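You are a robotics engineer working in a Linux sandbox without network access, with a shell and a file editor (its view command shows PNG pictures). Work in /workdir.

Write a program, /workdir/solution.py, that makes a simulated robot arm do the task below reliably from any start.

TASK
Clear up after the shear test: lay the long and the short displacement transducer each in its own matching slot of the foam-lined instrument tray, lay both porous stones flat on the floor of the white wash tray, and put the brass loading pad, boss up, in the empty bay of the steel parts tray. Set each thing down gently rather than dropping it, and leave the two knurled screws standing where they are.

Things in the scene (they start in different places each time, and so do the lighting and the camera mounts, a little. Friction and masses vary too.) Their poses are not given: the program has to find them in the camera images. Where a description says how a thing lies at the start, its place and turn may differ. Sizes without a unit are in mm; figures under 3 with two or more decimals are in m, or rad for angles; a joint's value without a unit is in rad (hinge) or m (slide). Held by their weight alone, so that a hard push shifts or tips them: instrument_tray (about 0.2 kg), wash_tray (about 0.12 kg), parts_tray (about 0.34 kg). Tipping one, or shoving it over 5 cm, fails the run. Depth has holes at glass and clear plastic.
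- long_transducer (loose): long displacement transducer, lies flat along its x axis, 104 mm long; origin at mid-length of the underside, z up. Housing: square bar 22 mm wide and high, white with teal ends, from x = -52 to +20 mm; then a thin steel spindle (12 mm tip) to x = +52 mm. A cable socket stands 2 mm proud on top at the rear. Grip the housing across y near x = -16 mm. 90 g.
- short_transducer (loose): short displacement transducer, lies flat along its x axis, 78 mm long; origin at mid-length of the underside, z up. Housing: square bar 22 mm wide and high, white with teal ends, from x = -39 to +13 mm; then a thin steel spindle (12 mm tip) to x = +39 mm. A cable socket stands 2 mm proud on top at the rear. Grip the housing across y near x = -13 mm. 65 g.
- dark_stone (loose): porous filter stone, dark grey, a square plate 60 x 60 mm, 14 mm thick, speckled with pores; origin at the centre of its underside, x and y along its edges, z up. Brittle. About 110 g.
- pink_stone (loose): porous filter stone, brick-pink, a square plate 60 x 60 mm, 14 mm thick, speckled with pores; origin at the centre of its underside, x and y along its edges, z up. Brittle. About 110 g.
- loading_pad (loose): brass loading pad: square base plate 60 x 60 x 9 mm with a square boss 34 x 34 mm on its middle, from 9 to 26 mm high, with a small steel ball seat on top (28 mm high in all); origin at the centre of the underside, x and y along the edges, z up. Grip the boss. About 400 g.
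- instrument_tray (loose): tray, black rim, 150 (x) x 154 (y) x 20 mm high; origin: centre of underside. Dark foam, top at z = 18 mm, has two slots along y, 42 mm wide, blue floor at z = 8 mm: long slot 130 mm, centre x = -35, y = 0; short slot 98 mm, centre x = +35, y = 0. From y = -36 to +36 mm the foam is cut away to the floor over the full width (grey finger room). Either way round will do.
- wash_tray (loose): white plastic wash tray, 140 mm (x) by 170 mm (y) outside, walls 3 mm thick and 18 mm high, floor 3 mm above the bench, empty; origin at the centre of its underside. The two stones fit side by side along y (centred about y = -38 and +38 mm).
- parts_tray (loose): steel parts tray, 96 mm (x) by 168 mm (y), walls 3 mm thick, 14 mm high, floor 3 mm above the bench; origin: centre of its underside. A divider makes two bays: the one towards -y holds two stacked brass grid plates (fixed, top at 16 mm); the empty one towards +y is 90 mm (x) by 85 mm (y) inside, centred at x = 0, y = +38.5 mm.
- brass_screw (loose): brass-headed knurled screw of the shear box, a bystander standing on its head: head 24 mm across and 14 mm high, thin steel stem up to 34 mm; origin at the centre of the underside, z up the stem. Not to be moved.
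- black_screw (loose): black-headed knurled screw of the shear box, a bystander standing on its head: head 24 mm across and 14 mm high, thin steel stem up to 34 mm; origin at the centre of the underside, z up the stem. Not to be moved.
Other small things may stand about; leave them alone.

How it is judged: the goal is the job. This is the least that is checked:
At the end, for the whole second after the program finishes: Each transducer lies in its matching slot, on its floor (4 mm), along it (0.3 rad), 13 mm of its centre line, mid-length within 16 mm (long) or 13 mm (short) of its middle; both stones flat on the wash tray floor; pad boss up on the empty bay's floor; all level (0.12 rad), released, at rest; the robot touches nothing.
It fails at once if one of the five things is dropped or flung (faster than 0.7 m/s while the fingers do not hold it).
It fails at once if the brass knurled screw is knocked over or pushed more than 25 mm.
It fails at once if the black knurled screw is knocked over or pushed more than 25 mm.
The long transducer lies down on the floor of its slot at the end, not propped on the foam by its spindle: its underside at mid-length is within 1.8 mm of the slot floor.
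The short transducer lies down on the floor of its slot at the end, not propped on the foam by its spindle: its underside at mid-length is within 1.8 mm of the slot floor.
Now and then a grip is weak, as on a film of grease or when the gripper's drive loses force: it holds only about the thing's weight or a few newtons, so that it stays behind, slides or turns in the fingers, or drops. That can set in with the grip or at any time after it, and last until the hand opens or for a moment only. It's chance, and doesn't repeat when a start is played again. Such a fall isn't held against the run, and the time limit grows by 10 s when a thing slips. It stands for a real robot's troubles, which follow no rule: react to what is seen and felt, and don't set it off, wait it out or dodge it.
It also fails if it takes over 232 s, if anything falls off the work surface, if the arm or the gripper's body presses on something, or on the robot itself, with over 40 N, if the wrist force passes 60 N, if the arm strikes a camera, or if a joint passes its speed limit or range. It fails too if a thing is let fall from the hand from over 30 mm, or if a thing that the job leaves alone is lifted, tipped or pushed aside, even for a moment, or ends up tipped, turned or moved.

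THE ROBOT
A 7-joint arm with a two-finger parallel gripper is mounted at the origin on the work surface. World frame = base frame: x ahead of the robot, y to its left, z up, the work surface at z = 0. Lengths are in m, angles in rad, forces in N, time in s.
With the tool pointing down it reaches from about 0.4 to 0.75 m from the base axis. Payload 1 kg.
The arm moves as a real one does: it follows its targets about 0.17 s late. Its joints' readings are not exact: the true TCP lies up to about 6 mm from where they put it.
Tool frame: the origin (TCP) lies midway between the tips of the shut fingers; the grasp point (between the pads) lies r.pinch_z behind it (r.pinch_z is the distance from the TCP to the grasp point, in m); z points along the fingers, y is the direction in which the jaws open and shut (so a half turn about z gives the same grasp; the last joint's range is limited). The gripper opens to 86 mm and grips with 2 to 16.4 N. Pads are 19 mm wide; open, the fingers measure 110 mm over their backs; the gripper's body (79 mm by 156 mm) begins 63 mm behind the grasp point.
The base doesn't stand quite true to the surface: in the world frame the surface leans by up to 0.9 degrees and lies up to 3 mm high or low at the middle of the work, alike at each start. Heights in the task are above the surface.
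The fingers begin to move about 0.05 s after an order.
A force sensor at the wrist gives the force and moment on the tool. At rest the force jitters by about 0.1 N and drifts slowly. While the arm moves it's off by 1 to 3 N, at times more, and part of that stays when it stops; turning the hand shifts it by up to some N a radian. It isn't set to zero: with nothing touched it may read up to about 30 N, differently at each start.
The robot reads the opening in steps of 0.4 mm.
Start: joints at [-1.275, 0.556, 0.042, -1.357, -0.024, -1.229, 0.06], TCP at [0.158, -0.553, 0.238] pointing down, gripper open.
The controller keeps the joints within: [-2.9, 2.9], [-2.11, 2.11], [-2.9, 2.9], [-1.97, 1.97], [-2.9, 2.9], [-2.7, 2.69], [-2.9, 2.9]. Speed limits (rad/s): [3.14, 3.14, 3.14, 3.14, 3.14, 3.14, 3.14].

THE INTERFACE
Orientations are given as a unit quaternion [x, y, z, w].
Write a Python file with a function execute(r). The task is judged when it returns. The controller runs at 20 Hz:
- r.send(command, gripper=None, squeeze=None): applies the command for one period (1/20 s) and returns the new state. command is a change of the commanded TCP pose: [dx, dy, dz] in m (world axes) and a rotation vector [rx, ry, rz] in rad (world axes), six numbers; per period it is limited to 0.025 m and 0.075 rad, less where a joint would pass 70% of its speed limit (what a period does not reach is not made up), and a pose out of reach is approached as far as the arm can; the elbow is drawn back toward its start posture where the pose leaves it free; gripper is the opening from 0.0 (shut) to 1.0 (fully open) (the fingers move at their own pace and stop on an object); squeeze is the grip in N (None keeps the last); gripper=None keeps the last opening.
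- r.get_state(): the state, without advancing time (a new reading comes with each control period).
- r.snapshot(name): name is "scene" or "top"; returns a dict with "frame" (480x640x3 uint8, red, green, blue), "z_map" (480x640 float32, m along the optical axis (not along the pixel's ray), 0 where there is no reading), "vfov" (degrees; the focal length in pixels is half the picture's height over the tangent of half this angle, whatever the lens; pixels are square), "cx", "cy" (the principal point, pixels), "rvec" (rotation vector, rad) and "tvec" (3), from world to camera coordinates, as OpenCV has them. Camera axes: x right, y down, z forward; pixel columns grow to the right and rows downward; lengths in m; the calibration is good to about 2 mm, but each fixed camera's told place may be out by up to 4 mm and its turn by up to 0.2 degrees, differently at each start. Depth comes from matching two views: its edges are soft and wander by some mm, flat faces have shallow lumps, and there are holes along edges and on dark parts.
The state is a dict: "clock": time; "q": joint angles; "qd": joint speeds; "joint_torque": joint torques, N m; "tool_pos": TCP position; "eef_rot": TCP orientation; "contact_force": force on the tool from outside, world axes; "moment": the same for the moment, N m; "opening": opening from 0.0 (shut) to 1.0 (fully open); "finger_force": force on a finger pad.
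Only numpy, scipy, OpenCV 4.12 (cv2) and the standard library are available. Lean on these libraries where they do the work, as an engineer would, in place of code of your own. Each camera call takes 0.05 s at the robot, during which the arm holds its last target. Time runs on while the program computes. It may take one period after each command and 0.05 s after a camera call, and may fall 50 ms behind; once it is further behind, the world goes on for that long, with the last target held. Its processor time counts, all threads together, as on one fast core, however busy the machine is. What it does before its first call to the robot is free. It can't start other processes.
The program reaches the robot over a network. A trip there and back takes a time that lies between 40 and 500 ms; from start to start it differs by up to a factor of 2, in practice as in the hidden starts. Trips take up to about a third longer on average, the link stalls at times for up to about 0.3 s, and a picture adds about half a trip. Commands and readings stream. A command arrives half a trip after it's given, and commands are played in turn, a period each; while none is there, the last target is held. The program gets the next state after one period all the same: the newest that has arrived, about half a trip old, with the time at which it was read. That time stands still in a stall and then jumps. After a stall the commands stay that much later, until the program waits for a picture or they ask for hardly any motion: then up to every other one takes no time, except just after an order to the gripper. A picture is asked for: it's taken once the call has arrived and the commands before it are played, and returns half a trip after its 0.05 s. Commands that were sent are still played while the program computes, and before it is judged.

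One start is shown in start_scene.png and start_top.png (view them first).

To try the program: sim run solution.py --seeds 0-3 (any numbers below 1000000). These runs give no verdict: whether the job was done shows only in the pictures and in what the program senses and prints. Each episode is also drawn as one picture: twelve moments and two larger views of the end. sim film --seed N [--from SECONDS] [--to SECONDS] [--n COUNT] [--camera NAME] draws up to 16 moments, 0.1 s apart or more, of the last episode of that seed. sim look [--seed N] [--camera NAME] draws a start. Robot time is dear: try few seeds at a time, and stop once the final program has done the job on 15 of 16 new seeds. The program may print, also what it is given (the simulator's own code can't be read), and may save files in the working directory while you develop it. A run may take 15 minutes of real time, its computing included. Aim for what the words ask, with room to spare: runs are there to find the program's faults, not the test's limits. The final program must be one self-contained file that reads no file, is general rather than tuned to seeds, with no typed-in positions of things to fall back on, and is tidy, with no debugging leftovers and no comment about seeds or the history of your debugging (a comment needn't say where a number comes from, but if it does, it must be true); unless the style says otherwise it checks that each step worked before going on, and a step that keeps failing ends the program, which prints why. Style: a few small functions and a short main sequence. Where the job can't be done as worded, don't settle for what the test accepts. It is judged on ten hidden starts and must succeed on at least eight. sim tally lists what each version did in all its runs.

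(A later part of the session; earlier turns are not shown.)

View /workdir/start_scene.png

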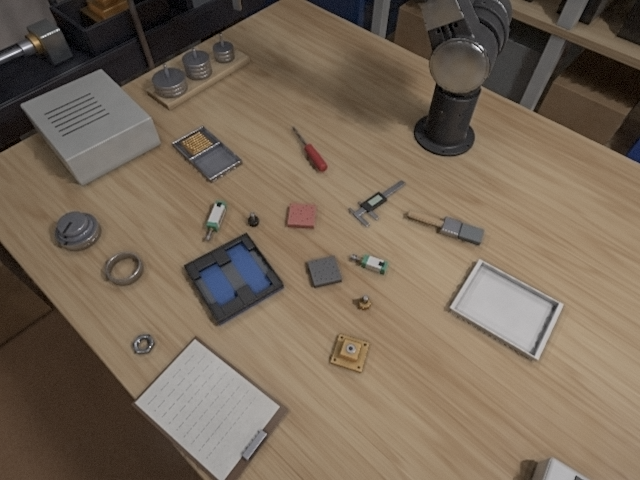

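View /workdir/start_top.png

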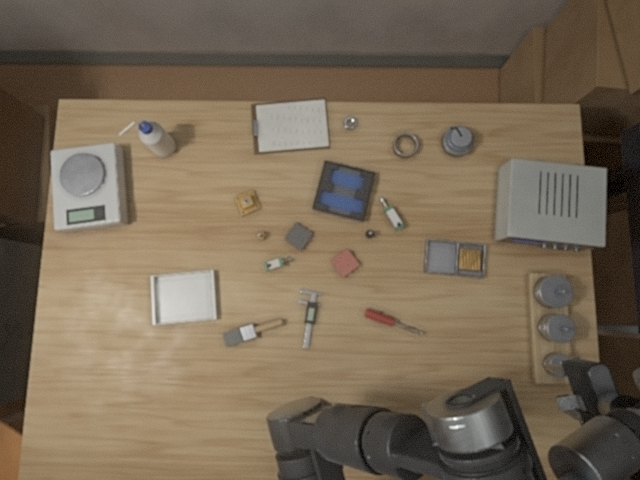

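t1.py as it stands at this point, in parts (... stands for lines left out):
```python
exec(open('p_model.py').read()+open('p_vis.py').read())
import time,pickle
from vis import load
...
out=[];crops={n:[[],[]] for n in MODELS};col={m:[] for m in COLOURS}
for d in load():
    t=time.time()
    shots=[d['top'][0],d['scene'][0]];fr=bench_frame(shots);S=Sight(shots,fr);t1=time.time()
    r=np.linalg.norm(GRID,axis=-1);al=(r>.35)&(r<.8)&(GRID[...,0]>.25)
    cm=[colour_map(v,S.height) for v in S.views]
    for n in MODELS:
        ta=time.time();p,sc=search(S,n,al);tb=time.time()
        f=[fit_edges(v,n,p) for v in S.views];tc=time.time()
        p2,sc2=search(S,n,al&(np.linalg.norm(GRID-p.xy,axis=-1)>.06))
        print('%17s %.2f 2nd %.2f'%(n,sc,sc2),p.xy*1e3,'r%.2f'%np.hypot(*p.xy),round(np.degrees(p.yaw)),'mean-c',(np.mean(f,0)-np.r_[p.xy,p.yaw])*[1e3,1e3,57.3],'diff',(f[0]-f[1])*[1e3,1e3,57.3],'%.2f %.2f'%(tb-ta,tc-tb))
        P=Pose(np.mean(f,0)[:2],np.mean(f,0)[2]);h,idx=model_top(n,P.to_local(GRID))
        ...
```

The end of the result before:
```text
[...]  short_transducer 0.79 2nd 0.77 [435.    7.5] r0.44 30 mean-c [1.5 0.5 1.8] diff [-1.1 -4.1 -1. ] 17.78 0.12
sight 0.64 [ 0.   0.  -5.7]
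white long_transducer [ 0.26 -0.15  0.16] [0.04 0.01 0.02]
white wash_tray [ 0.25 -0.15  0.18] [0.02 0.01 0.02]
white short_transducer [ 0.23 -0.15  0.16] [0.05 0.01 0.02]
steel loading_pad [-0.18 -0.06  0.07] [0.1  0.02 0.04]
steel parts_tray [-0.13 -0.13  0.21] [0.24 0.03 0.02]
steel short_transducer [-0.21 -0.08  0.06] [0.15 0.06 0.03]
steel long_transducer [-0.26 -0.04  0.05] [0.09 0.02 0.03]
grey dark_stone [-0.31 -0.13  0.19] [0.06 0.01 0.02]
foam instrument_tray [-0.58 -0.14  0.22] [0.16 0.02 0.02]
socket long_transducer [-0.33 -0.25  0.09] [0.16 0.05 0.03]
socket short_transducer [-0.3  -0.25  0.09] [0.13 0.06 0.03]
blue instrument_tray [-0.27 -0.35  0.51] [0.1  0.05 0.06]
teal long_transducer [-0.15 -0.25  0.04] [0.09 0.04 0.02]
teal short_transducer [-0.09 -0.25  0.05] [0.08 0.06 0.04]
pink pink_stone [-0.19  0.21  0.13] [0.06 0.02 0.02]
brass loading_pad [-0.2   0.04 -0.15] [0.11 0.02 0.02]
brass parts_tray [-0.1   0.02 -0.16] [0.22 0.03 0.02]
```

View /workdir/c0.png

View /workdir/c1.png

View /workdir/c2.png

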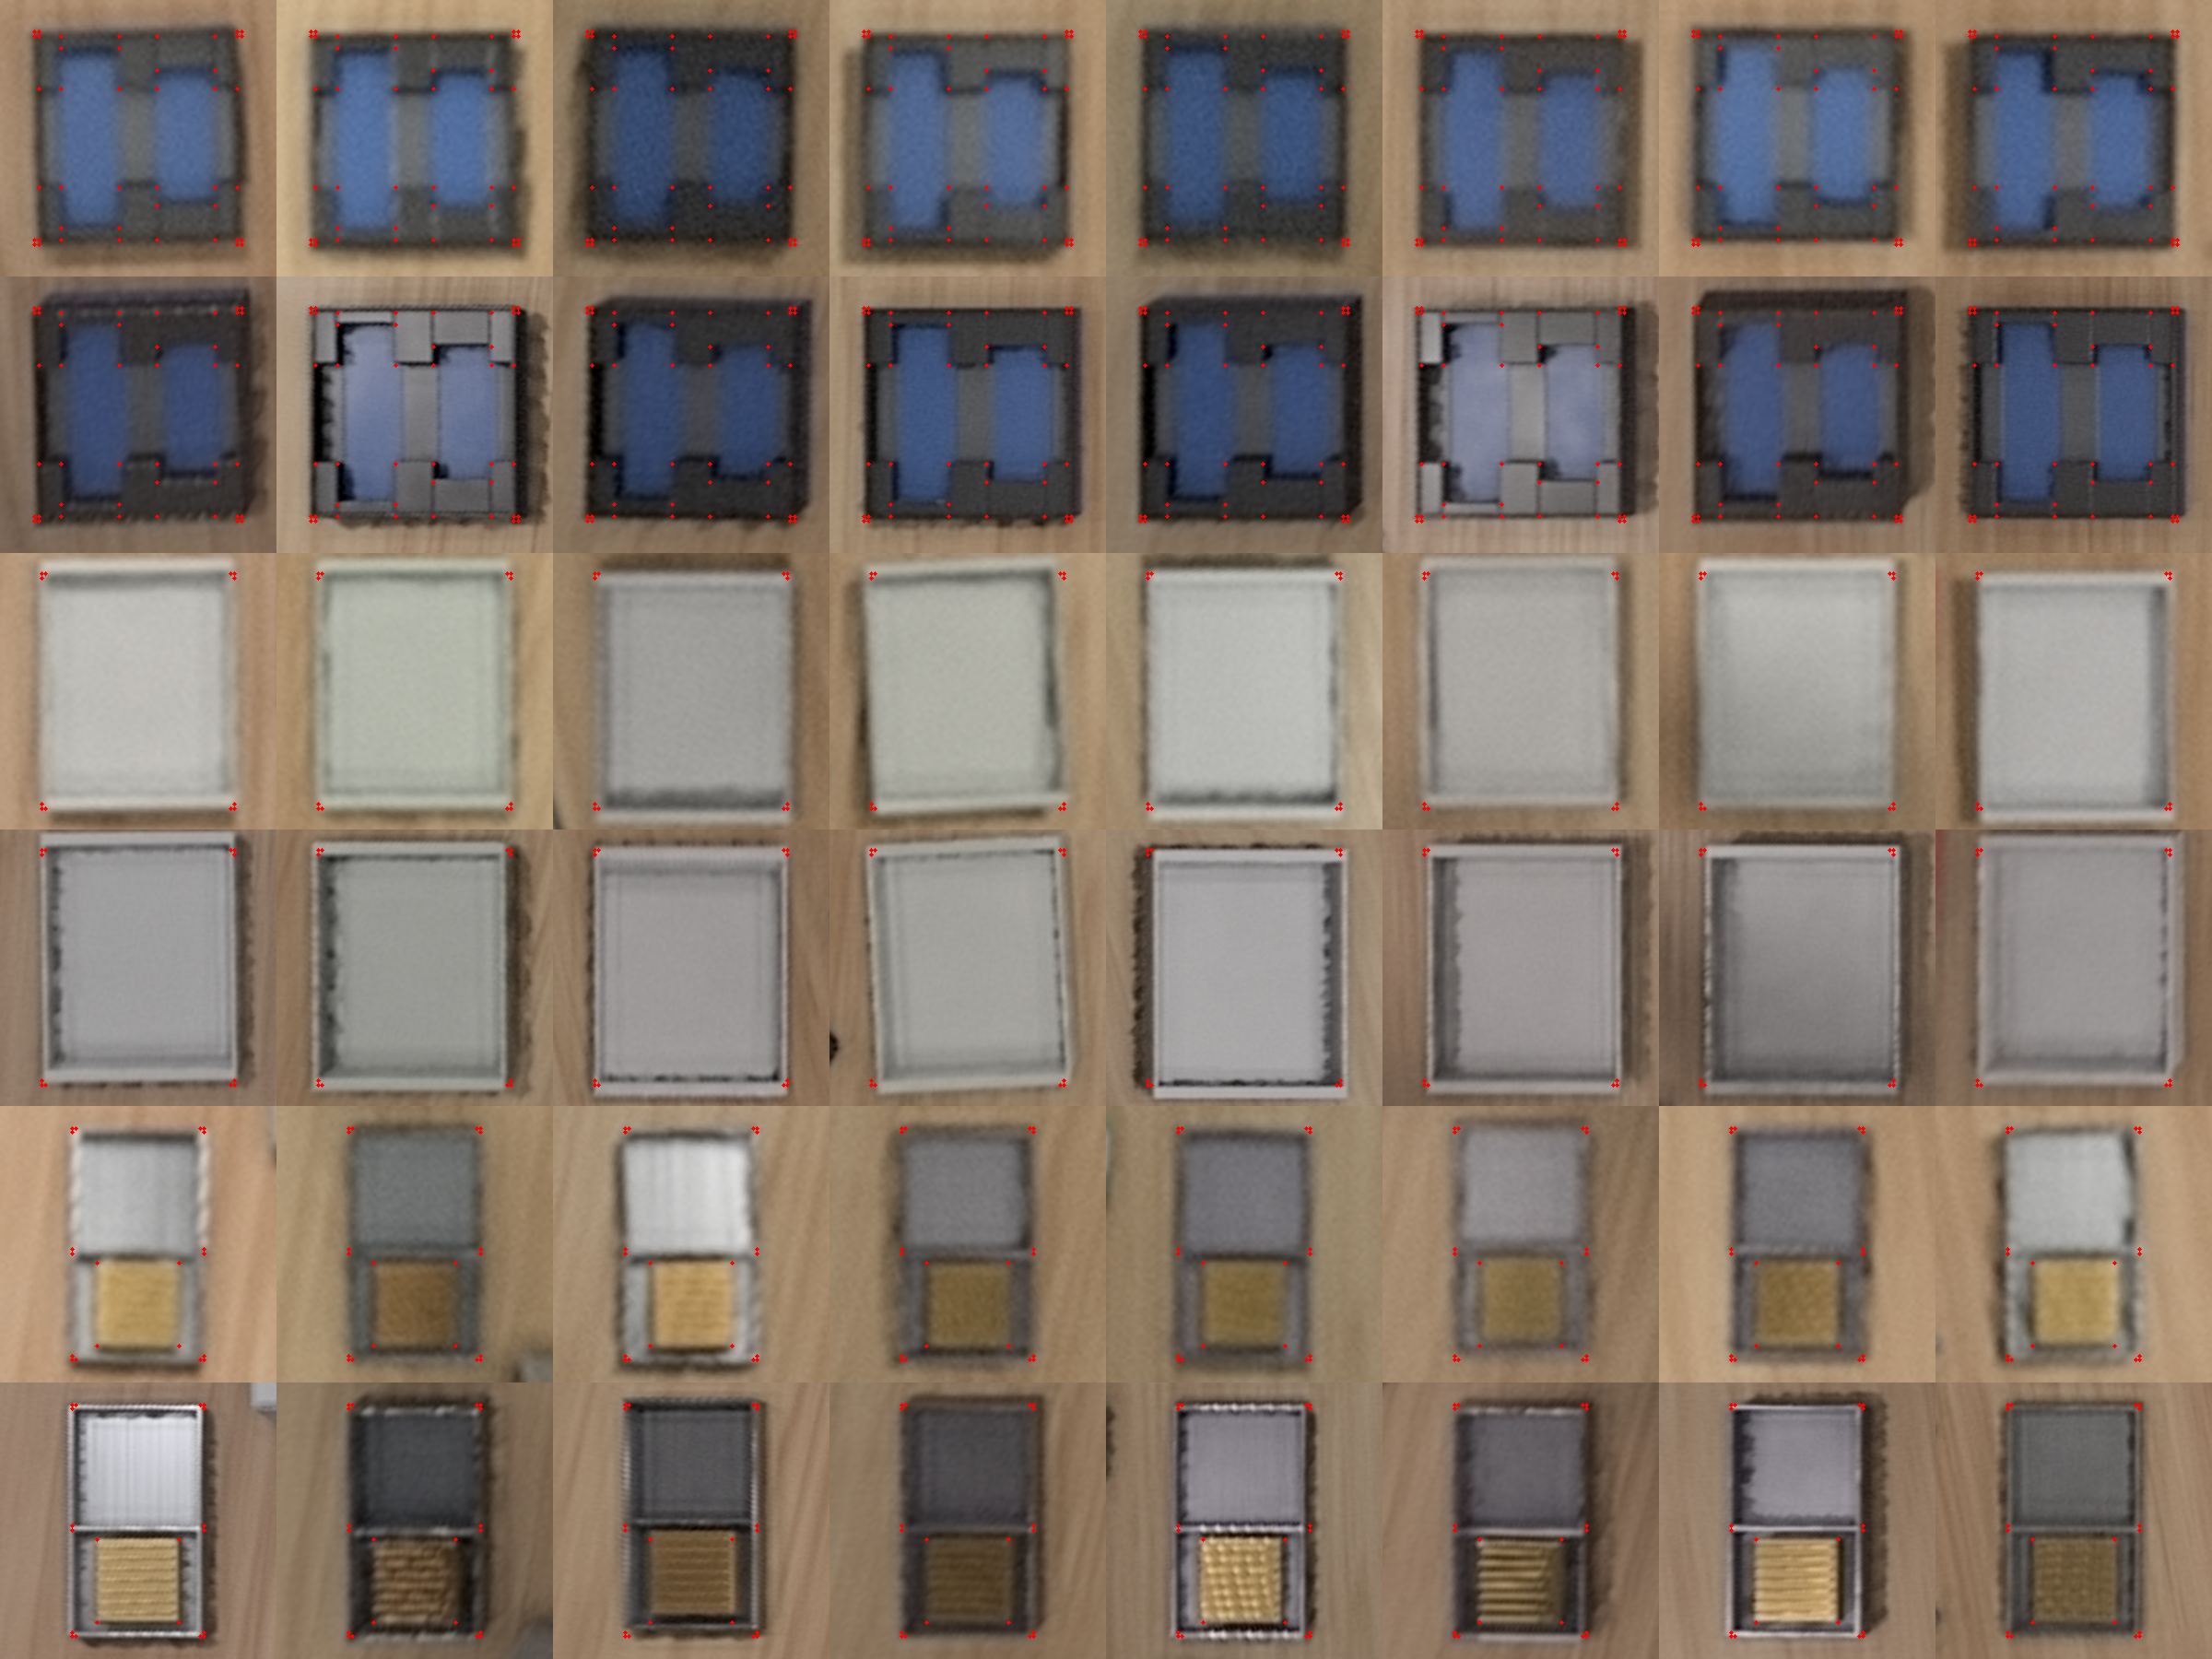

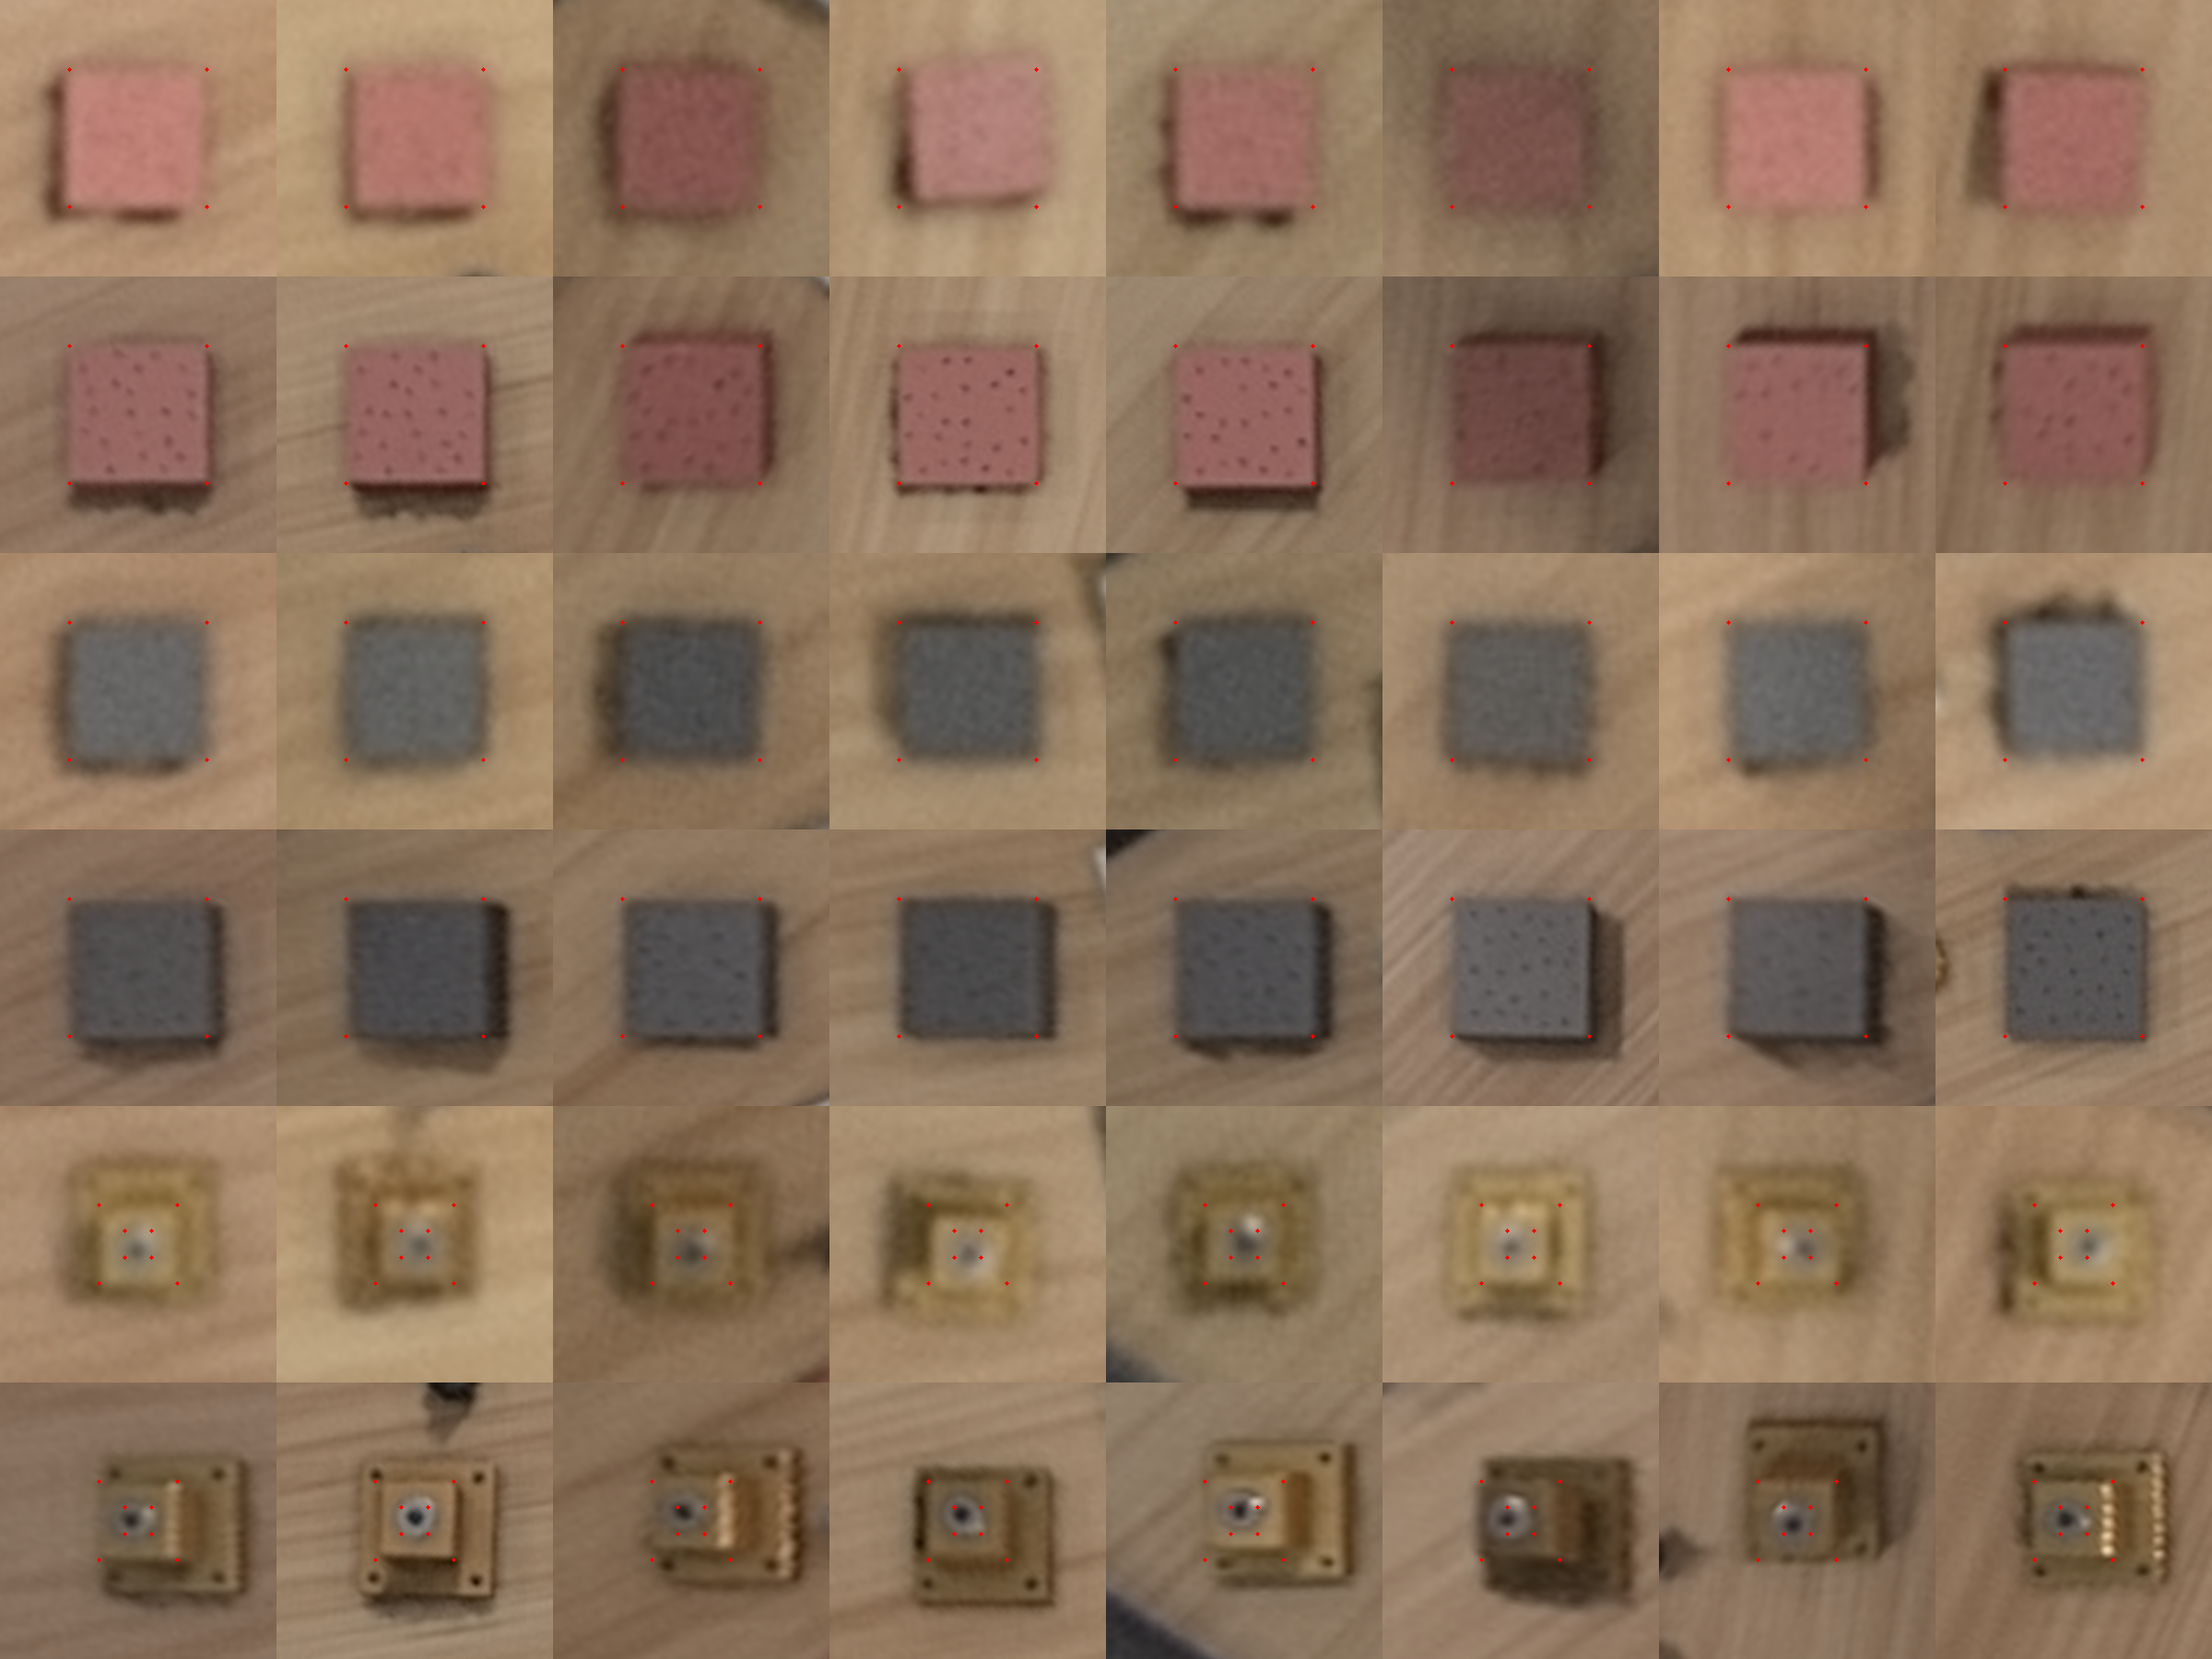

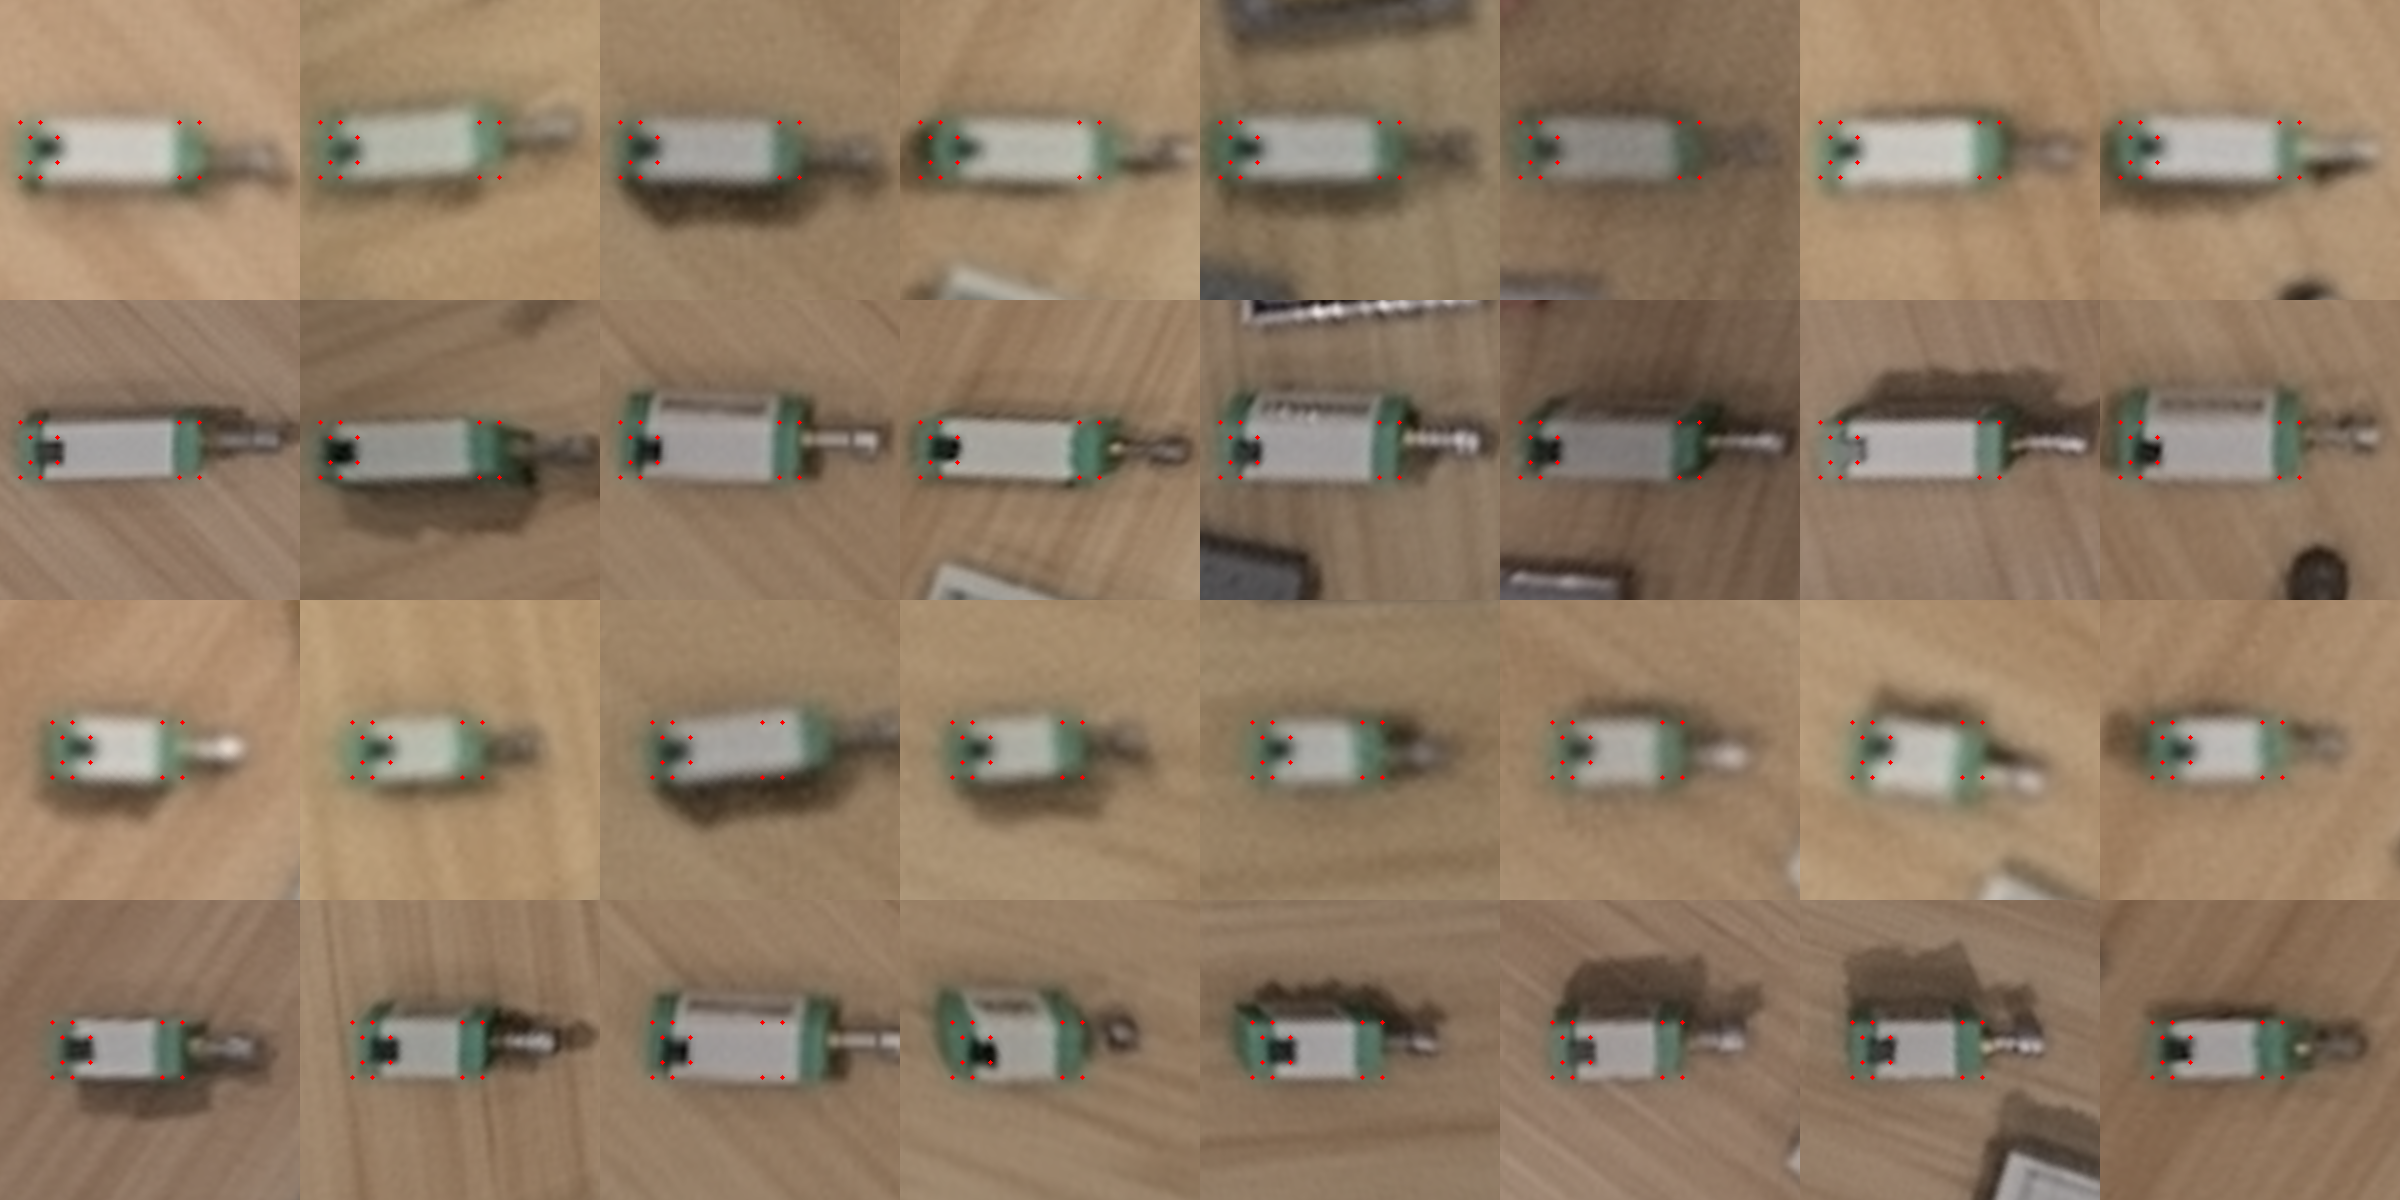

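```bash
cd /workdir; python3 - <<'E'
s=open('p_model.py').read()
a=s.index('def transducer');b=s.index('def foam_tray')
s=s[:a]+'''def transducer(rear, front):
    return [("white", rear + 9, front - 10, -11, 11, 0, 22), ("teal", rear, rear + 9, -11, 11, 0, 22),
            ("teal", front - 10, front, -11, 11, 0, 22), ("socket", rear + 6, rear + 17, -5, 5, 22, 24),
            ("spindle", front, -rear - 12, -3, 3, 8, 14), ("spindle", -rear - 12, -rear, -5, 5, 6, 16)]


'''+s[b:]
s=s.replace('''[("foam", -75, 75, -77, 77, 0, 7.9), ("blue", -56, -14, -65, 65, 7, 8), ("blue", 14, 56, -49, 49, 7, 8)]''','''[("blue", -56, -14, -65, 65, 7, 8), ("blue", 14, 56, -49, 49, 7, 8), ("foam", -75, 75, -77, 77, 0, 7.9)]''')
a=s.index('MODELS = {');b=s.index('@dataclass')
s=s[:a]+'''MODELS = {
    "instrument_tray": foam_tray(),
    "wash_tray": [("white", -70, 70, -85, 85, 0, 3), ("white", -70, 70, 82, 91, 15, 18),
                  ("white", -70, 70, -91, -82, 15, 18)] + walls("white", 70, 85, 17.9),
    "parts_tray": [("brass", -30, 30, -74, -14, 3, 16), ("steel", -48, 48, -84, 84, 0, 3),
                   ("steel", -48, 48, -7, -4, 0, 14)] + walls("steel", 48, 84, 14),
    "pink_stone": [square("pink", 30, 0, 14)],
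    "dark_stone": [square("grey", 30, 0, 14)],
    "loading_pad": [square("brass", 30, 0, 9), square("brass", 17, 9, 26), square("spindle", 8, 26, 28)],
    "long_transducer": transducer(-52, 20),
    "short_transducer": transducer(-39, 13),
}
SYMMETRY = {"wash_tray": 2, "pink_stone": 4, "dark_stone": 4, "loading_pad": 4}

# Colour relative to the bench's, as log green, log red/green and log blue/green: (means, spreads).
COLOURS = {
    "white": ((0.25, -0.15, 0.17), (0.15, 0.05, 0.06)),
    "steel": ((-0.1, -0.13, 0.21), (0.45, 0.06, 0.06)),
    "spindle": ((-0.2, -0.06, 0.06), (0.3, 0.08, 0.08)),
    "grey": ((-0.31, -0.13, 0.19), (0.15, 0.05, 0.06)),
    "foam": ((-0.55, -0.14, 0.22), (0.35, 0.07, 0.08)),
    "socket": ((-0.4, -0.25, 0.09), (0.3, 0.12, 0.08)),
    "blue": ((-0.27, -0.35, 0.51), (0.3, 0.12, 0.14)),
    "teal": ((-0.1, -0.29, 0.05), (0.2, 0.1, 0.06)),
    "pink": ((-0.19, 0.21, 0.13), (0.2, 0.07, 0.06)),
    "brass": ((-0.15, 0.03, -0.16), (0.35, 0.06, 0.07)),
}


'''+s[b:]
s=s.replace("# A model is a list of boxes: (material, x0, x1, y0, y1, z0, z1) in mm, in the thing's own frame.","# A model is a list of boxes: (material, x0, x1, y0, y1, z0, z1) in mm, in the thing's own frame.\n# The search for a thing starts from the colour of its first box.")
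s=s.replace('''    def to_local(self, xy):
        return turned(xy - self.xy, -self.yaw)
''','''    def to_local(self, xy):
        return turned(xy - self.xy, -self.yaw)

    def underside(self, xy):
        return self.z + (xy - self.xy) @ self.slope

    def moved(self, step):
        return replace(self, xy=self.xy + step[:2], yaw=self.yaw + step[2])
''').replace("import dataclass","import dataclass, replace")
open('p_model.py','w').write(s)

s=open('p_vis.py').read()
s=s.replace("ndimage.uniform_filter(m, 51)","cv2.blur(m, (71, 71))")
s=s.replace("def __init__(self, shot, frame=(Rotation.identity(), np.zeros(3))):","def __init__(self, shot, frame=(Rotation.identity(), np.zeros(3)), shift=(0, 0)):")
s=s.replace('''shot["tvec"] - frame[1])''','''shot["tvec"] - frame[1]) + np.r_[shift, 0]''')
s=s.replace("np.float32([1, 2, 2])","np.float32([1, 3, 3])")
a=s.index('class Sight')
s=s[:a]+'''class Sight:
    """What both cameras show at one moment: the views, the heights and each material's misfit (0 to 1)."""

    def __init__(self, views):
        self.views = views
        self.height = height_map(views)
        colours = [cv2.split(colour_map(view, self.height)) for view in views]
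        self.misfit = {}
        for material, (means, spreads) in COLOURS.items():
            far = [sum(((c - m) / s) ** 2 for c, m, s in zip(colour, means, spreads)) for colour in colours]
            self.misfit[material] = sum(d / (d + 6) for d in far) / len(far)


# ---------------------------------------------------------------- finding things

def lattice(*axes):
    return np.stack(np.meshgrid(*axes, indexing="ij"), -1).reshape(-1, len(axes))


@cache
def template(name):
    """Points on and round a model with their heights (zero mean, unit norm), and points of each material."""
    boxes = MODELS[name]
    points = lattice(*[np.arange(-110, 111, 2) * MM] * 2)
    height, index = model_top(name, points)
    height = ndimage.gaussian_filter(height.reshape(111, 111), 1.5).ravel()
    rng = np.random.default_rng(0)
    near = rng.choice(np.flatnonzero(model_top(name, points, 8 * MM)[1] >= 0), 200)
    shape = height[near] - height[near].mean()
    patches = {}
    for material in dict.fromkeys(box[0] for box in boxes):
        on = np.flatnonzero(np.isin(index, [i for i, box in enumerate(boxes) if box[0] == material]))
        patches[material] = points[rng.choice(on, int(2 * len(on) ** 0.5))]
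    return points[near], shape / np.linalg.norm(shape), patches


def match(sight, name, places, yaw):
    """How well a model fits the heights and colours (up to 1) at each of the places."""
    def read(grid_map, points):
        stride = [GRID.shape[1], 1]
        first, more = np.round((places - GRID[0, 0]) / CELL) @ stride, np.round(turned(points, yaw) / CELL) @ stride
        return grid_map.take(first.astype(int)[:, None] + more.astype(int), mode="clip")

    points, shape, patches = template(name)
    height = read(sight.height, points)
    likeness = height @ shape / (np.maximum(height.std(1), 3 * MM) * len(shape) ** 0.5)
    misfit = np.hstack([read(sight.misfit[material], p) for material, p in patches.items()]).mean(1)
    return 0.4 * likeness + 0.6 * (1 - misfit)


def search(sight, name, allowed):
    """The best match of a model in the allowed part of the map: its rough pose and its score."""
    material, x0, x1, y0, y1, _, top = MODELS[name][0]
    anchor = np.array([x0 + x1, y0 + y1]) / 2 * MM
    likely = allowed & (sight.misfit[material] < 0.55) & (np.abs(sight.height - (top + 12) * MM) < 20 * MM)
    anchors = GRID[::2, ::2][likely[::2, ::2]]
    if not len(anchors):
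        return None, 0.0
    rough = []
    for yaw in np.radians(np.arange(0, 360 / SYMMETRY.get(name, 1), 12)):
        places = anchors - turned(anchor, yaw)
        scores = match(sight, name, places, yaw)
        rough.append((scores.max(), yaw, places[scores.argmax()]))
    fine = []
    for _, around, place in sorted(rough, key=lambda hit: -hit[0])[:5]:
        places = np.round(place / CELL + lattice(range(-2, 3), range(-2, 3))) * CELL
        for yaw in around + np.radians([-6, -3, 0, 3, 6]):
            scores = match(sight, name, places, yaw)
            fine.append((Pose(places[scores.argmax()], yaw), scores.max()))
    return max(fine, key=lambda hit: hit[1])


@cache
def edge_pieces(name):
    """The level edges of a model, in short pieces of four points: an array (pieces, 4, 3)."""
    pieces = []
    for _, x0, x1, y0, y1, z0, z1 in MODELS[name]:
        for z in (z0, z1):
            corners = np.array([(x0, y0, z), (x1, y0, z), (x1, y1, z), (x0, y1, z)], float)
            for a, b in zip(corners, np.roll(corners, 1, 0)):
                n = int(round(np.linalg.norm(b - a) / 12))
                along = (np.arange(4 * n) + 0.5) / max(4 * n, 1)
                pieces.append((a + np.outer(along, b - a)).reshape(n, 4, 3))
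    pieces = np.concatenate(pieces)
    return pieces[np.unique(np.round(pieces.mean(1) / 2), axis=0, return_index=True)[1]] * MM


def visible(name, points, eye):
    """Which of a model's points no box of it hides from the eye (all in the model's frame)."""
    boxes = np.array([b[1:] for b in MODELS[name]]).reshape(-1, 3, 2) * MM + [0.05 * MM, -0.05 * MM]
    t = (boxes - points[:, None, :, None]) / (eye - points)[:, None, :, None]
    enter, leave = t.min(-1).max(-1), t.max(-1).min(-1)
    return ~((enter < leave) & (leave > 0)).any(1)


def edge_scores(view, name, pose, steps):
    """The picture's contrast across the model's edges, for each small step (x, y, yaw) from the pose."""
    pieces = edge_pieces(name)
    pieces = pieces[visible(name, pieces.mean(1), np.r_[pose.to_local(view.place[:2]), view.place[2] - pose.z])]

    def pixels(at):
        xy = at.to_bench(pieces[..., :2])
        return view.project(np.dstack([xy, at.underside(xy) + pieces[..., 2]]))

    here = pixels(pose)
    normal = turned(here[:, -1] - here[:, 0], np.pi / 2)
    normal /= np.linalg.norm(normal, axis=1, keepdims=True)
    offsets = np.linspace(-8, 8, 81)
    probes = np.float32(here[:, None] + offsets[:, None, None] * normal[:, None, None]).reshape(len(here), -1, 2)
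    across = sum(cv2.remap(g, probes, None, cv2.INTER_LINEAR) * n[:, None, None] for g, n in zip(view.gradients, normal.T))
    contrast = np.sqrt(np.linalg.norm(across.reshape(len(here), -1, 4, 3).mean(2), axis=-1) + 0.01)
    rates = [((pixels(pose.moved(step)) - here).mean(1) * normal).sum(1) / 0.002 for step in 0.002 * np.eye(3)]
    index = np.clip(np.round(steps @ rates / 0.2 + 40).astype(int), 0, 80)
    return contrast[np.arange(len(here)), index].sum(1)


def fit_edges(views, name, pose):
    """The pose, near a rough one, at which the model's edges lie best on those in the pictures."""
    radius = np.linalg.norm(edge_pieces(name)[..., :2], axis=-1).max()
    for size, n in ((1.2 * MM, 5), (0.4 * MM, 4)):
        steps = lattice(*[np.arange(-n, n + 1)] * 3) * [size, size, size / radius]
        pose = pose.moved(steps[sum(edge_scores(view, name, pose, steps) for view in views).argmax()])
    return pose
'''
open('p_vis.py','w').write(s)
s=open('p_model.py').read().replace("import dataclass, replace\n","import dataclass, replace\nfrom functools import cache\n");open('p_model.py','w').write(s)
s=open('t1.py').read()
s=s.replace("S=Sight(shots,fr)","S=Sight([View(s,fr) for s in shots])").replace("f=[fit_edges(v,n,p) for v in S.views]","f=[np.r_[q.xy,q.yaw] for q in [fit_edges([v],n,p) for v in S.views]]")
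s=s.replace("axis=-1)>.06","axis=-1)>.09")
open('t1.py','w').write(s)
E
OMP_NUM_THREADS=1 OPENBLAS_NUM_THREADS=1 python3 t1.py
```

```text
  instrument_tray 0.83 2nd 0.25 [ 360. -300.] r0.47 -3 mean-c [ 1.8  4.  -0.9] diff [7.6 1.6 0. ] 0.04 0.06
        wash_tray 0.79 2nd 0.51 [675.  15.] r0.68 3 mean-c [ 4.8 -2.6  1.9] diff [  5.6 -10.    0.2] 0.05 0.04
       parts_tray 0.80 2nd 0.59 [465.  467.5] r0.66 9 mean-c [ 4.6  0.  -1.2] diff [ 5.2 -0.8  1.4] 0.03 0.04
       pink_stone 0.88 2nd 0.00 [457.5 265. ] r0.53 60 mean-c [3.6 1.2 7.8] diff [6.4 0.8 2.2] 0.01 0.01
       dark_stone 0.85 2nd 0.70 [472.5 -87.5] r0.48 72 mean-c [ 2.8  0.4 -5.8] diff [8.  0.  0.6] 0.01 0.01
      loading_pad 0.90 2nd 0.70 [ 657.5 -285. ] r0.72 -6 mean-c [ 3.6  1.4 -5. ] diff [0.8 2.  2.2] 0.04 0.01
  long_transducer 0.85 2nd 0.73 [632.5 282.5] r0.69 315 mean-c [4.2 0.4 0.2] diff [ 6.8  0.8 -0.4] 0.03 0.01
 short_transducer 0.80 2nd 0.74 [520.   62.5] r0.52 30 mean-c [2.4 2.6 5.4] diff [8.  2.  1.7] 0.03 0.01
sight 0.85 [ 0.   0.  -4.4]
  instrument_tray 0.83 2nd 0.38 [420.  402.5] r0.58 6 mean-c [ 3.4 -1.6  1.7] diff [-6.   6.4  0. ] 0.05 0.06
        wash_tray 0.81 2nd 0.54 [ 630.  -102.5] r0.64 15 mean-c [ 1.8 -0.6  1.2] diff [-6.  -6.   0.4] 0.04 0.04
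       parts_tray 0.80 2nd 0.59 [ 430.  -452.5] r0.62 9 mean-c [2.4 3.4 0.2] diff [-5.6 -2.8 -0.5] 0.03 0.04
       pink_stone 0.92 2nd 0.37 [520. 200.] r0.56 75 mean-c [ 2.  -1.8  1.7] diff [-5.6  2.8 -1.1] 0.01 0.01
       dark_stone 0.88 2nd 0.54 [ 565.  -337.5] r0.66 72 mean-c [0.8 2.8 1.9] diff [-3.2  3.2 -0.6] 0.02 0.01
      loading_pad 0.87 2nd 0.67 [670. 185.] r0.70 84 mean-c [-1.6  1.  -0.6] diff [-6.4  3.6 -6.6] 0.04 0.01
  long_transducer 0.86 2nd 0.69 [ 485.  -247.5] r0.54 75 mean-c [ 3.2  2.6 -4.1] diff [-1.6  1.2 -3.9] 0.02 0.01
 short_transducer 0.83 2nd 0.76 [567.5  70. ] r0.57 351 mean-c [-0.4 -0.8 -0.3] diff [-5.6  3.2 -4. ] 0.02 0.01
sight 0.72 [ 0.   0.  -9.1]
  instrument_tray 0.79 2nd 0.27 [ 377.5 -245. ] r0.45 15 mean-c [ 0.4  4.6 -0.4] diff [ 2.4 -6.   0.4] 0.04 0.06
        wash_tray 0.80 2nd 0.51 [672.5 -47.5] r0.67 165 mean-c [2.6 0.4 1.4] diff [ 5.2 -4.8  0.4] 0.04 0.03
       parts_tray 0.82 2nd 0.59 [342.5 420. ] r0.54 15 mean-c [ 4.4 -3.4 -3.5] diff [ 1.6  2.8 -0.2] 0.02 0.04
       pink_stone 0.88 2nd 0.00 [ 680. -230.] r0.72 24 mean-c [3.8 1.8 0.6] diff [ 6.  -5.2  0. ] 0.01 0.01
       dark_stone 0.86 2nd 0.69 [517.5 -70. ] r0.52 54 mean-c [0.8 1.2 0.3] diff [ 4.8 -6.4  0.6] 0.02 0.01
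      loading_pad 0.87 2nd 0.74 [ 570.  -247.5] r0.62 -6 mean-c [  0.    1.8 -10.5] diff [-3.2 -6.   0. ] 0.04 0.01
  long_transducer 0.84 2nd 0.72 [462.5 105. ] r0.47 312 mean-c [-1.4  0.4  0.7] diff [ 3.6 -4.   0.4] 0.02 0.01
 short_transducer 0.81 2nd 0.74 [670. 175.] r0.69 252 mean-c [ 3.  -2.   6.8] diff [ 6.8 -4.   1.1] 0.02 0.01
sight 0.37 [ 0.   0.  -8.3]
  instrument_tray 0.87 2nd 0.27 [470.  262.5] r0.54 3 mean-c [ 0.4  0.2 -0.3] diff [ 0.  -2.8 -0.2] 0.04 0.06
        wash_tray 0.87 2nd 0.49 [ 645.  -107.5] r0.65 6 mean-c [ 0.4 -0.6  1. ] diff [  0.  -13.2   0. ] 0.03 0.04
       parts_tray 0.79 2nd 0.59 [ 490.  -397.5] r0.63 15 mean-c [1.4 4.6 0. ] diff [-4.4 -5.2 -1.4] 0.03 0.04
       pink_stone 0.90 2nd 0.48 [642.5 287.5] r0.70 15 mean-c [ 3.  -2.4 -0.6] diff [ 1.2 -7.2  1.1] 0.01 0.01
       dark_stone 0.84 2nd 0.68 [ 625. -270.] r0.68 75 mean-c [0.8 1.8 5. ] diff [-0.8 -6.  -1.1] 0.01 0.01
      loading_pad 0.87 2nd 0.73 [470. 100.] r0.48 -6 mean-c [-0.8  2.  -8. ] diff [-8.8 -8.8  0.6] 0.04 0.01
  long_transducer 0.87 2nd 0.72 [585.   37.5] r0.59 24 mean-c [1.  1.2 1.7] diff [ 0.4 -2.4  0. ] 0.02 0.01
 short_transducer 0.84 2nd 0.76 [ 427.5 -110. ] r0.44 291 mean-c [-0.2  0.4 -6. ] diff [-3.6 -4.8 -4. ] 0.02 0.01
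sight 0.30 [ 0.   0.  -7.1]
  instrument_tray 0.84 2nd 0.00 [ 417.5 -262.5] r0.49 12 mean-c [ 0.2 -0.2  0.6] diff [-2.8  2.8 -0.4] 0.03 0.06
        wash_tray 0.83 2nd 0.43 [397.5 480. ] r0.62 165 mean-c [ 5.8 -2.2 -1.6] diff [-2.   2.  -0.8] 0.06 0.03
       parts_tray 0.83 2nd 0.58 [642.5   7.5] r0.64 0 mean-c [ 1.6  1.8 -2.3] diff [-4.8 -1.2 -1.2] 0.03 0.03
       pink_stone 0.94 2nd 0.00 [527.5 335. ] r0.62 39 mean-c [ 3.2 -0.8  2.5] diff [-0.8  0.8 -0.6] 0.01 0.01
       dark_stone 0.89 2nd 0.49 [ 562.5 -195. ] r0.60 72 mean-c [-1.   1.  -2.5] diff [-2.   0.4 -1.7] 0.01 0.01
      loading_pad 0.88 2nd 0.70 [ 425. -105.] r0.44 42 mean-c [ 4.8 -2.6  5.3] diff [-4.8  6.  -0.6] 0.04 0.01
  long_transducer 0.89 2nd 0.70 [ 627.5 -127.5] r0.64 348 mean-c [0.8 2.2 3.7] diff [0.  0.4 0.4] 0.02 0.01
 short_transducer 0.86 2nd 0.76 [527.5  62.5] r0.53 264 mean-c [1.8 0.6 2.3] diff [-1.2  1.2 -2.3] 0.02 0.01
sight 0.36 [ 0.   0.  -7.4]
  instrument_tray 0.80 2nd 0.00 [327.5 290. ] r0.44 0 mean-c [ 4.  -0.   1.5] diff [-6.4 -0.8  0.4] 0.03 0.05
        wash_tray 0.85 2nd 0.48 [617.5  42.5] r0.62 -3 mean-c [1.8 0.6 1.1] diff [-3.6 -2.   0.6] 0.04 0.03
       parts_tray 0.82 2nd 0.60 [ 537.5 -327.5] r0.63 15 mean-c [ 2.2  3.  -1.3] diff [-6.  -9.2 -0.2] 0.03 0.04
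       pink_stone 0.88 2nd 0.40 [ 467.5 -115. ] r0.48 15 mean-c [ 0.   1.8 -8.3] diff [-4.8 -2.8 -3.3] 0.01 0.01
       dark_stone 0.86 2nd 0.58 [522.5 332.5] r0.62 45 mean-c [ 0.4 -0.2  1.4] diff [-4.  -2.8  0.6] 0.01 0.01
      loading_pad 0.87 2nd 0.68 [ 370. -255.] r0.45 48 mean-c [5.  2.4 8.6] diff [-3.6  1.6  0.6] 0.04 0.01
  long_transducer 0.87 2nd 0.72 [ 565. -175.] r0.59 15 mean-c [0.4 2.  1.5] diff [-4.8 -3.2  0.4] 0.02 0.01
 short_transducer 0.87 2nd 0.76 [557.5 207.5] r0.59 306 mean-c [ 0.8  0.6 -0.6] diff [-4.8 -2.8  0. ] 0.02 0.01
sight 0.38 [ 0.   0.  -6.5]
  instrument_tray 0.85 2nd 0.35 [ 525. -345.] r0.63 0 mean-c [ 1.8  3.2 -0.2] diff [-2.8 -1.6 -0.4] 0.04 0.06
        wash_tray 0.86 2nd 0.46 [575.  65.] r0.58 0 mean-c [-1.4  2.   0.7] diff [-0.4 -2.4  0.2] 0.04 0.04
       parts_tray 0.82 2nd 0.60 [342.5 432.5] r0.55 -6 mean-c [ 4.6 -4.2 -2. ] diff [-0.4 -5.2 -0.2] 0.03 0.03
       pink_stone 0.92 2nd 0.00 [ 500.  -167.5] r0.53 0 mean-c [1.2 1.2 1.1] diff [-2.4 -0.8  0. ] 0.01 0.01
       dark_stone 0.87 2nd 0.65 [425. -60.] r0.43 72 mean-c [ 0.4  1.6 -2.8] diff [-1.6 -1.6 -1.1] 0.01 0.01
      loading_pad 0.92 2nd 0.71 [ 667.5 -180. ] r0.69 9 mean-c [-1.2 -0.6 -1.4] diff [-7.2  1.2  1.7] 0.04 0.01
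  long_transducer 0.88 2nd 0.72 [452.5 227.5] r0.51 339 mean-c [ 2.6 -0.2  1.1] diff [-0.4 -2.8 -0.4] 0.02 0.01
 short_transducer 0.87 2nd 0.76 [675. 195.] r0.70 288 mean-c [1.6 1.  4.8] diff [ 2.4 -2.  10.8] 0.02 0.01
sight 0.35 [ 0.   0.  -5.7]
  instrument_tray 0.86 2nd 0.31 [462.5 332.5] r0.57 0 mean-c [ 2.  -0.8  0.6] diff [-1.6 -2.4  0.4] 0.05 0.06
        wash_tray 0.80 2nd 0.45 [ 370. -260.] r0.45 0 mean-c [3.4 5.2 0.3] diff [-0.4 -1.6 -0.2] 0.04 0.04
       parts_tray 0.84 2nd 0.60 [580.   77.5] r0.59 351 mean-c [-0.8  0.6 -1.8] diff [-1.6 -4.4 -0.2] 0.03 0.04
       pink_stone 0.94 2nd 0.45 [ 535.  -317.5] r0.62 0 mean-c [1.  2.4 7.2] diff [-0.4 -1.6  0. ] 0.01 0.01
       dark_stone 0.91 2nd 0.53 [615.  272.5] r0.67 69 mean-c [ 0.2 -2.2 -2.2] diff [-0.4 -2.8 -1.1] 0.01 0.01
      loading_pad 0.90 2nd 0.74 [450. 175.] r0.48 21 mean-c [-2.8 -3.2  1.9] diff [-8.8 -4.8  0.6] 0.04 0.01
  long_transducer 0.89 2nd 0.73 [ 562.5 -122.5] r0.58 330 mean-c [2.2 1.2 2.2] diff [ 1.2 -4.8  0.9] 0.02 0.01
 short_transducer 0.88 2nd 0.75 [435.    7.5] r0.44 30 mean-c [1.2 0.8 2.3] diff [-0.8 -3.2  0. ] 0.03 0.01
sight 0.34 [ 0.   0.  -5.7]
white wash_tray [ 0.24 -0.15  0.18] [0.03 0.01 0.02]
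white long_transducer [ 0.26 -0.14  0.17] [0.04 0.01 0.02]
white short_transducer [ 0.23 -0.15  0.16] [0.05 0.01 0.02]
steel parts_tray [-0.14 -0.13  0.21] [0.24 0.03 0.02]
spindle short_transducer [-0.27 -0.05  0.05] [0.15 0.02 0.03]
spindle long_transducer [-0.25 -0.04  0.06] [0.09 0.02 0.03]
spindle loading_pad [-0.15 -0.05  0.05] [0.09 0.02 0.03]
grey dark_stone [-0.32 -0.13  0.19] [0.06 0.01 0.02]
foam instrument_tray [-0.59 -0.14  0.21] [0.16 0.02 0.02]
socket long_transducer [-0.29 -0.2   0.12] [0.18 0.04 0.03]
socket short_transducer [-0.3  -0.22  0.11] [0.17 0.05 0.03]
blue instrument_tray [-0.3  -0.35  0.51] [0.1  0.05 0.06]
teal long_transducer [-0.14 -0.26  0.04] [0.08 0.04 0.02]
teal short_transducer [-0.11 -0.27  0.04] [0.06 0.05 0.01]
pink pink_stone [-0.21  0.21  0.13] [0.06 0.02 0.02]
brass parts_tray [-0.14  0.02 -0.16] [0.21 0.03 0.02]
brass loading_pad [-0.21  0.04 -0.16] [0.11 0.02 0.02]
```

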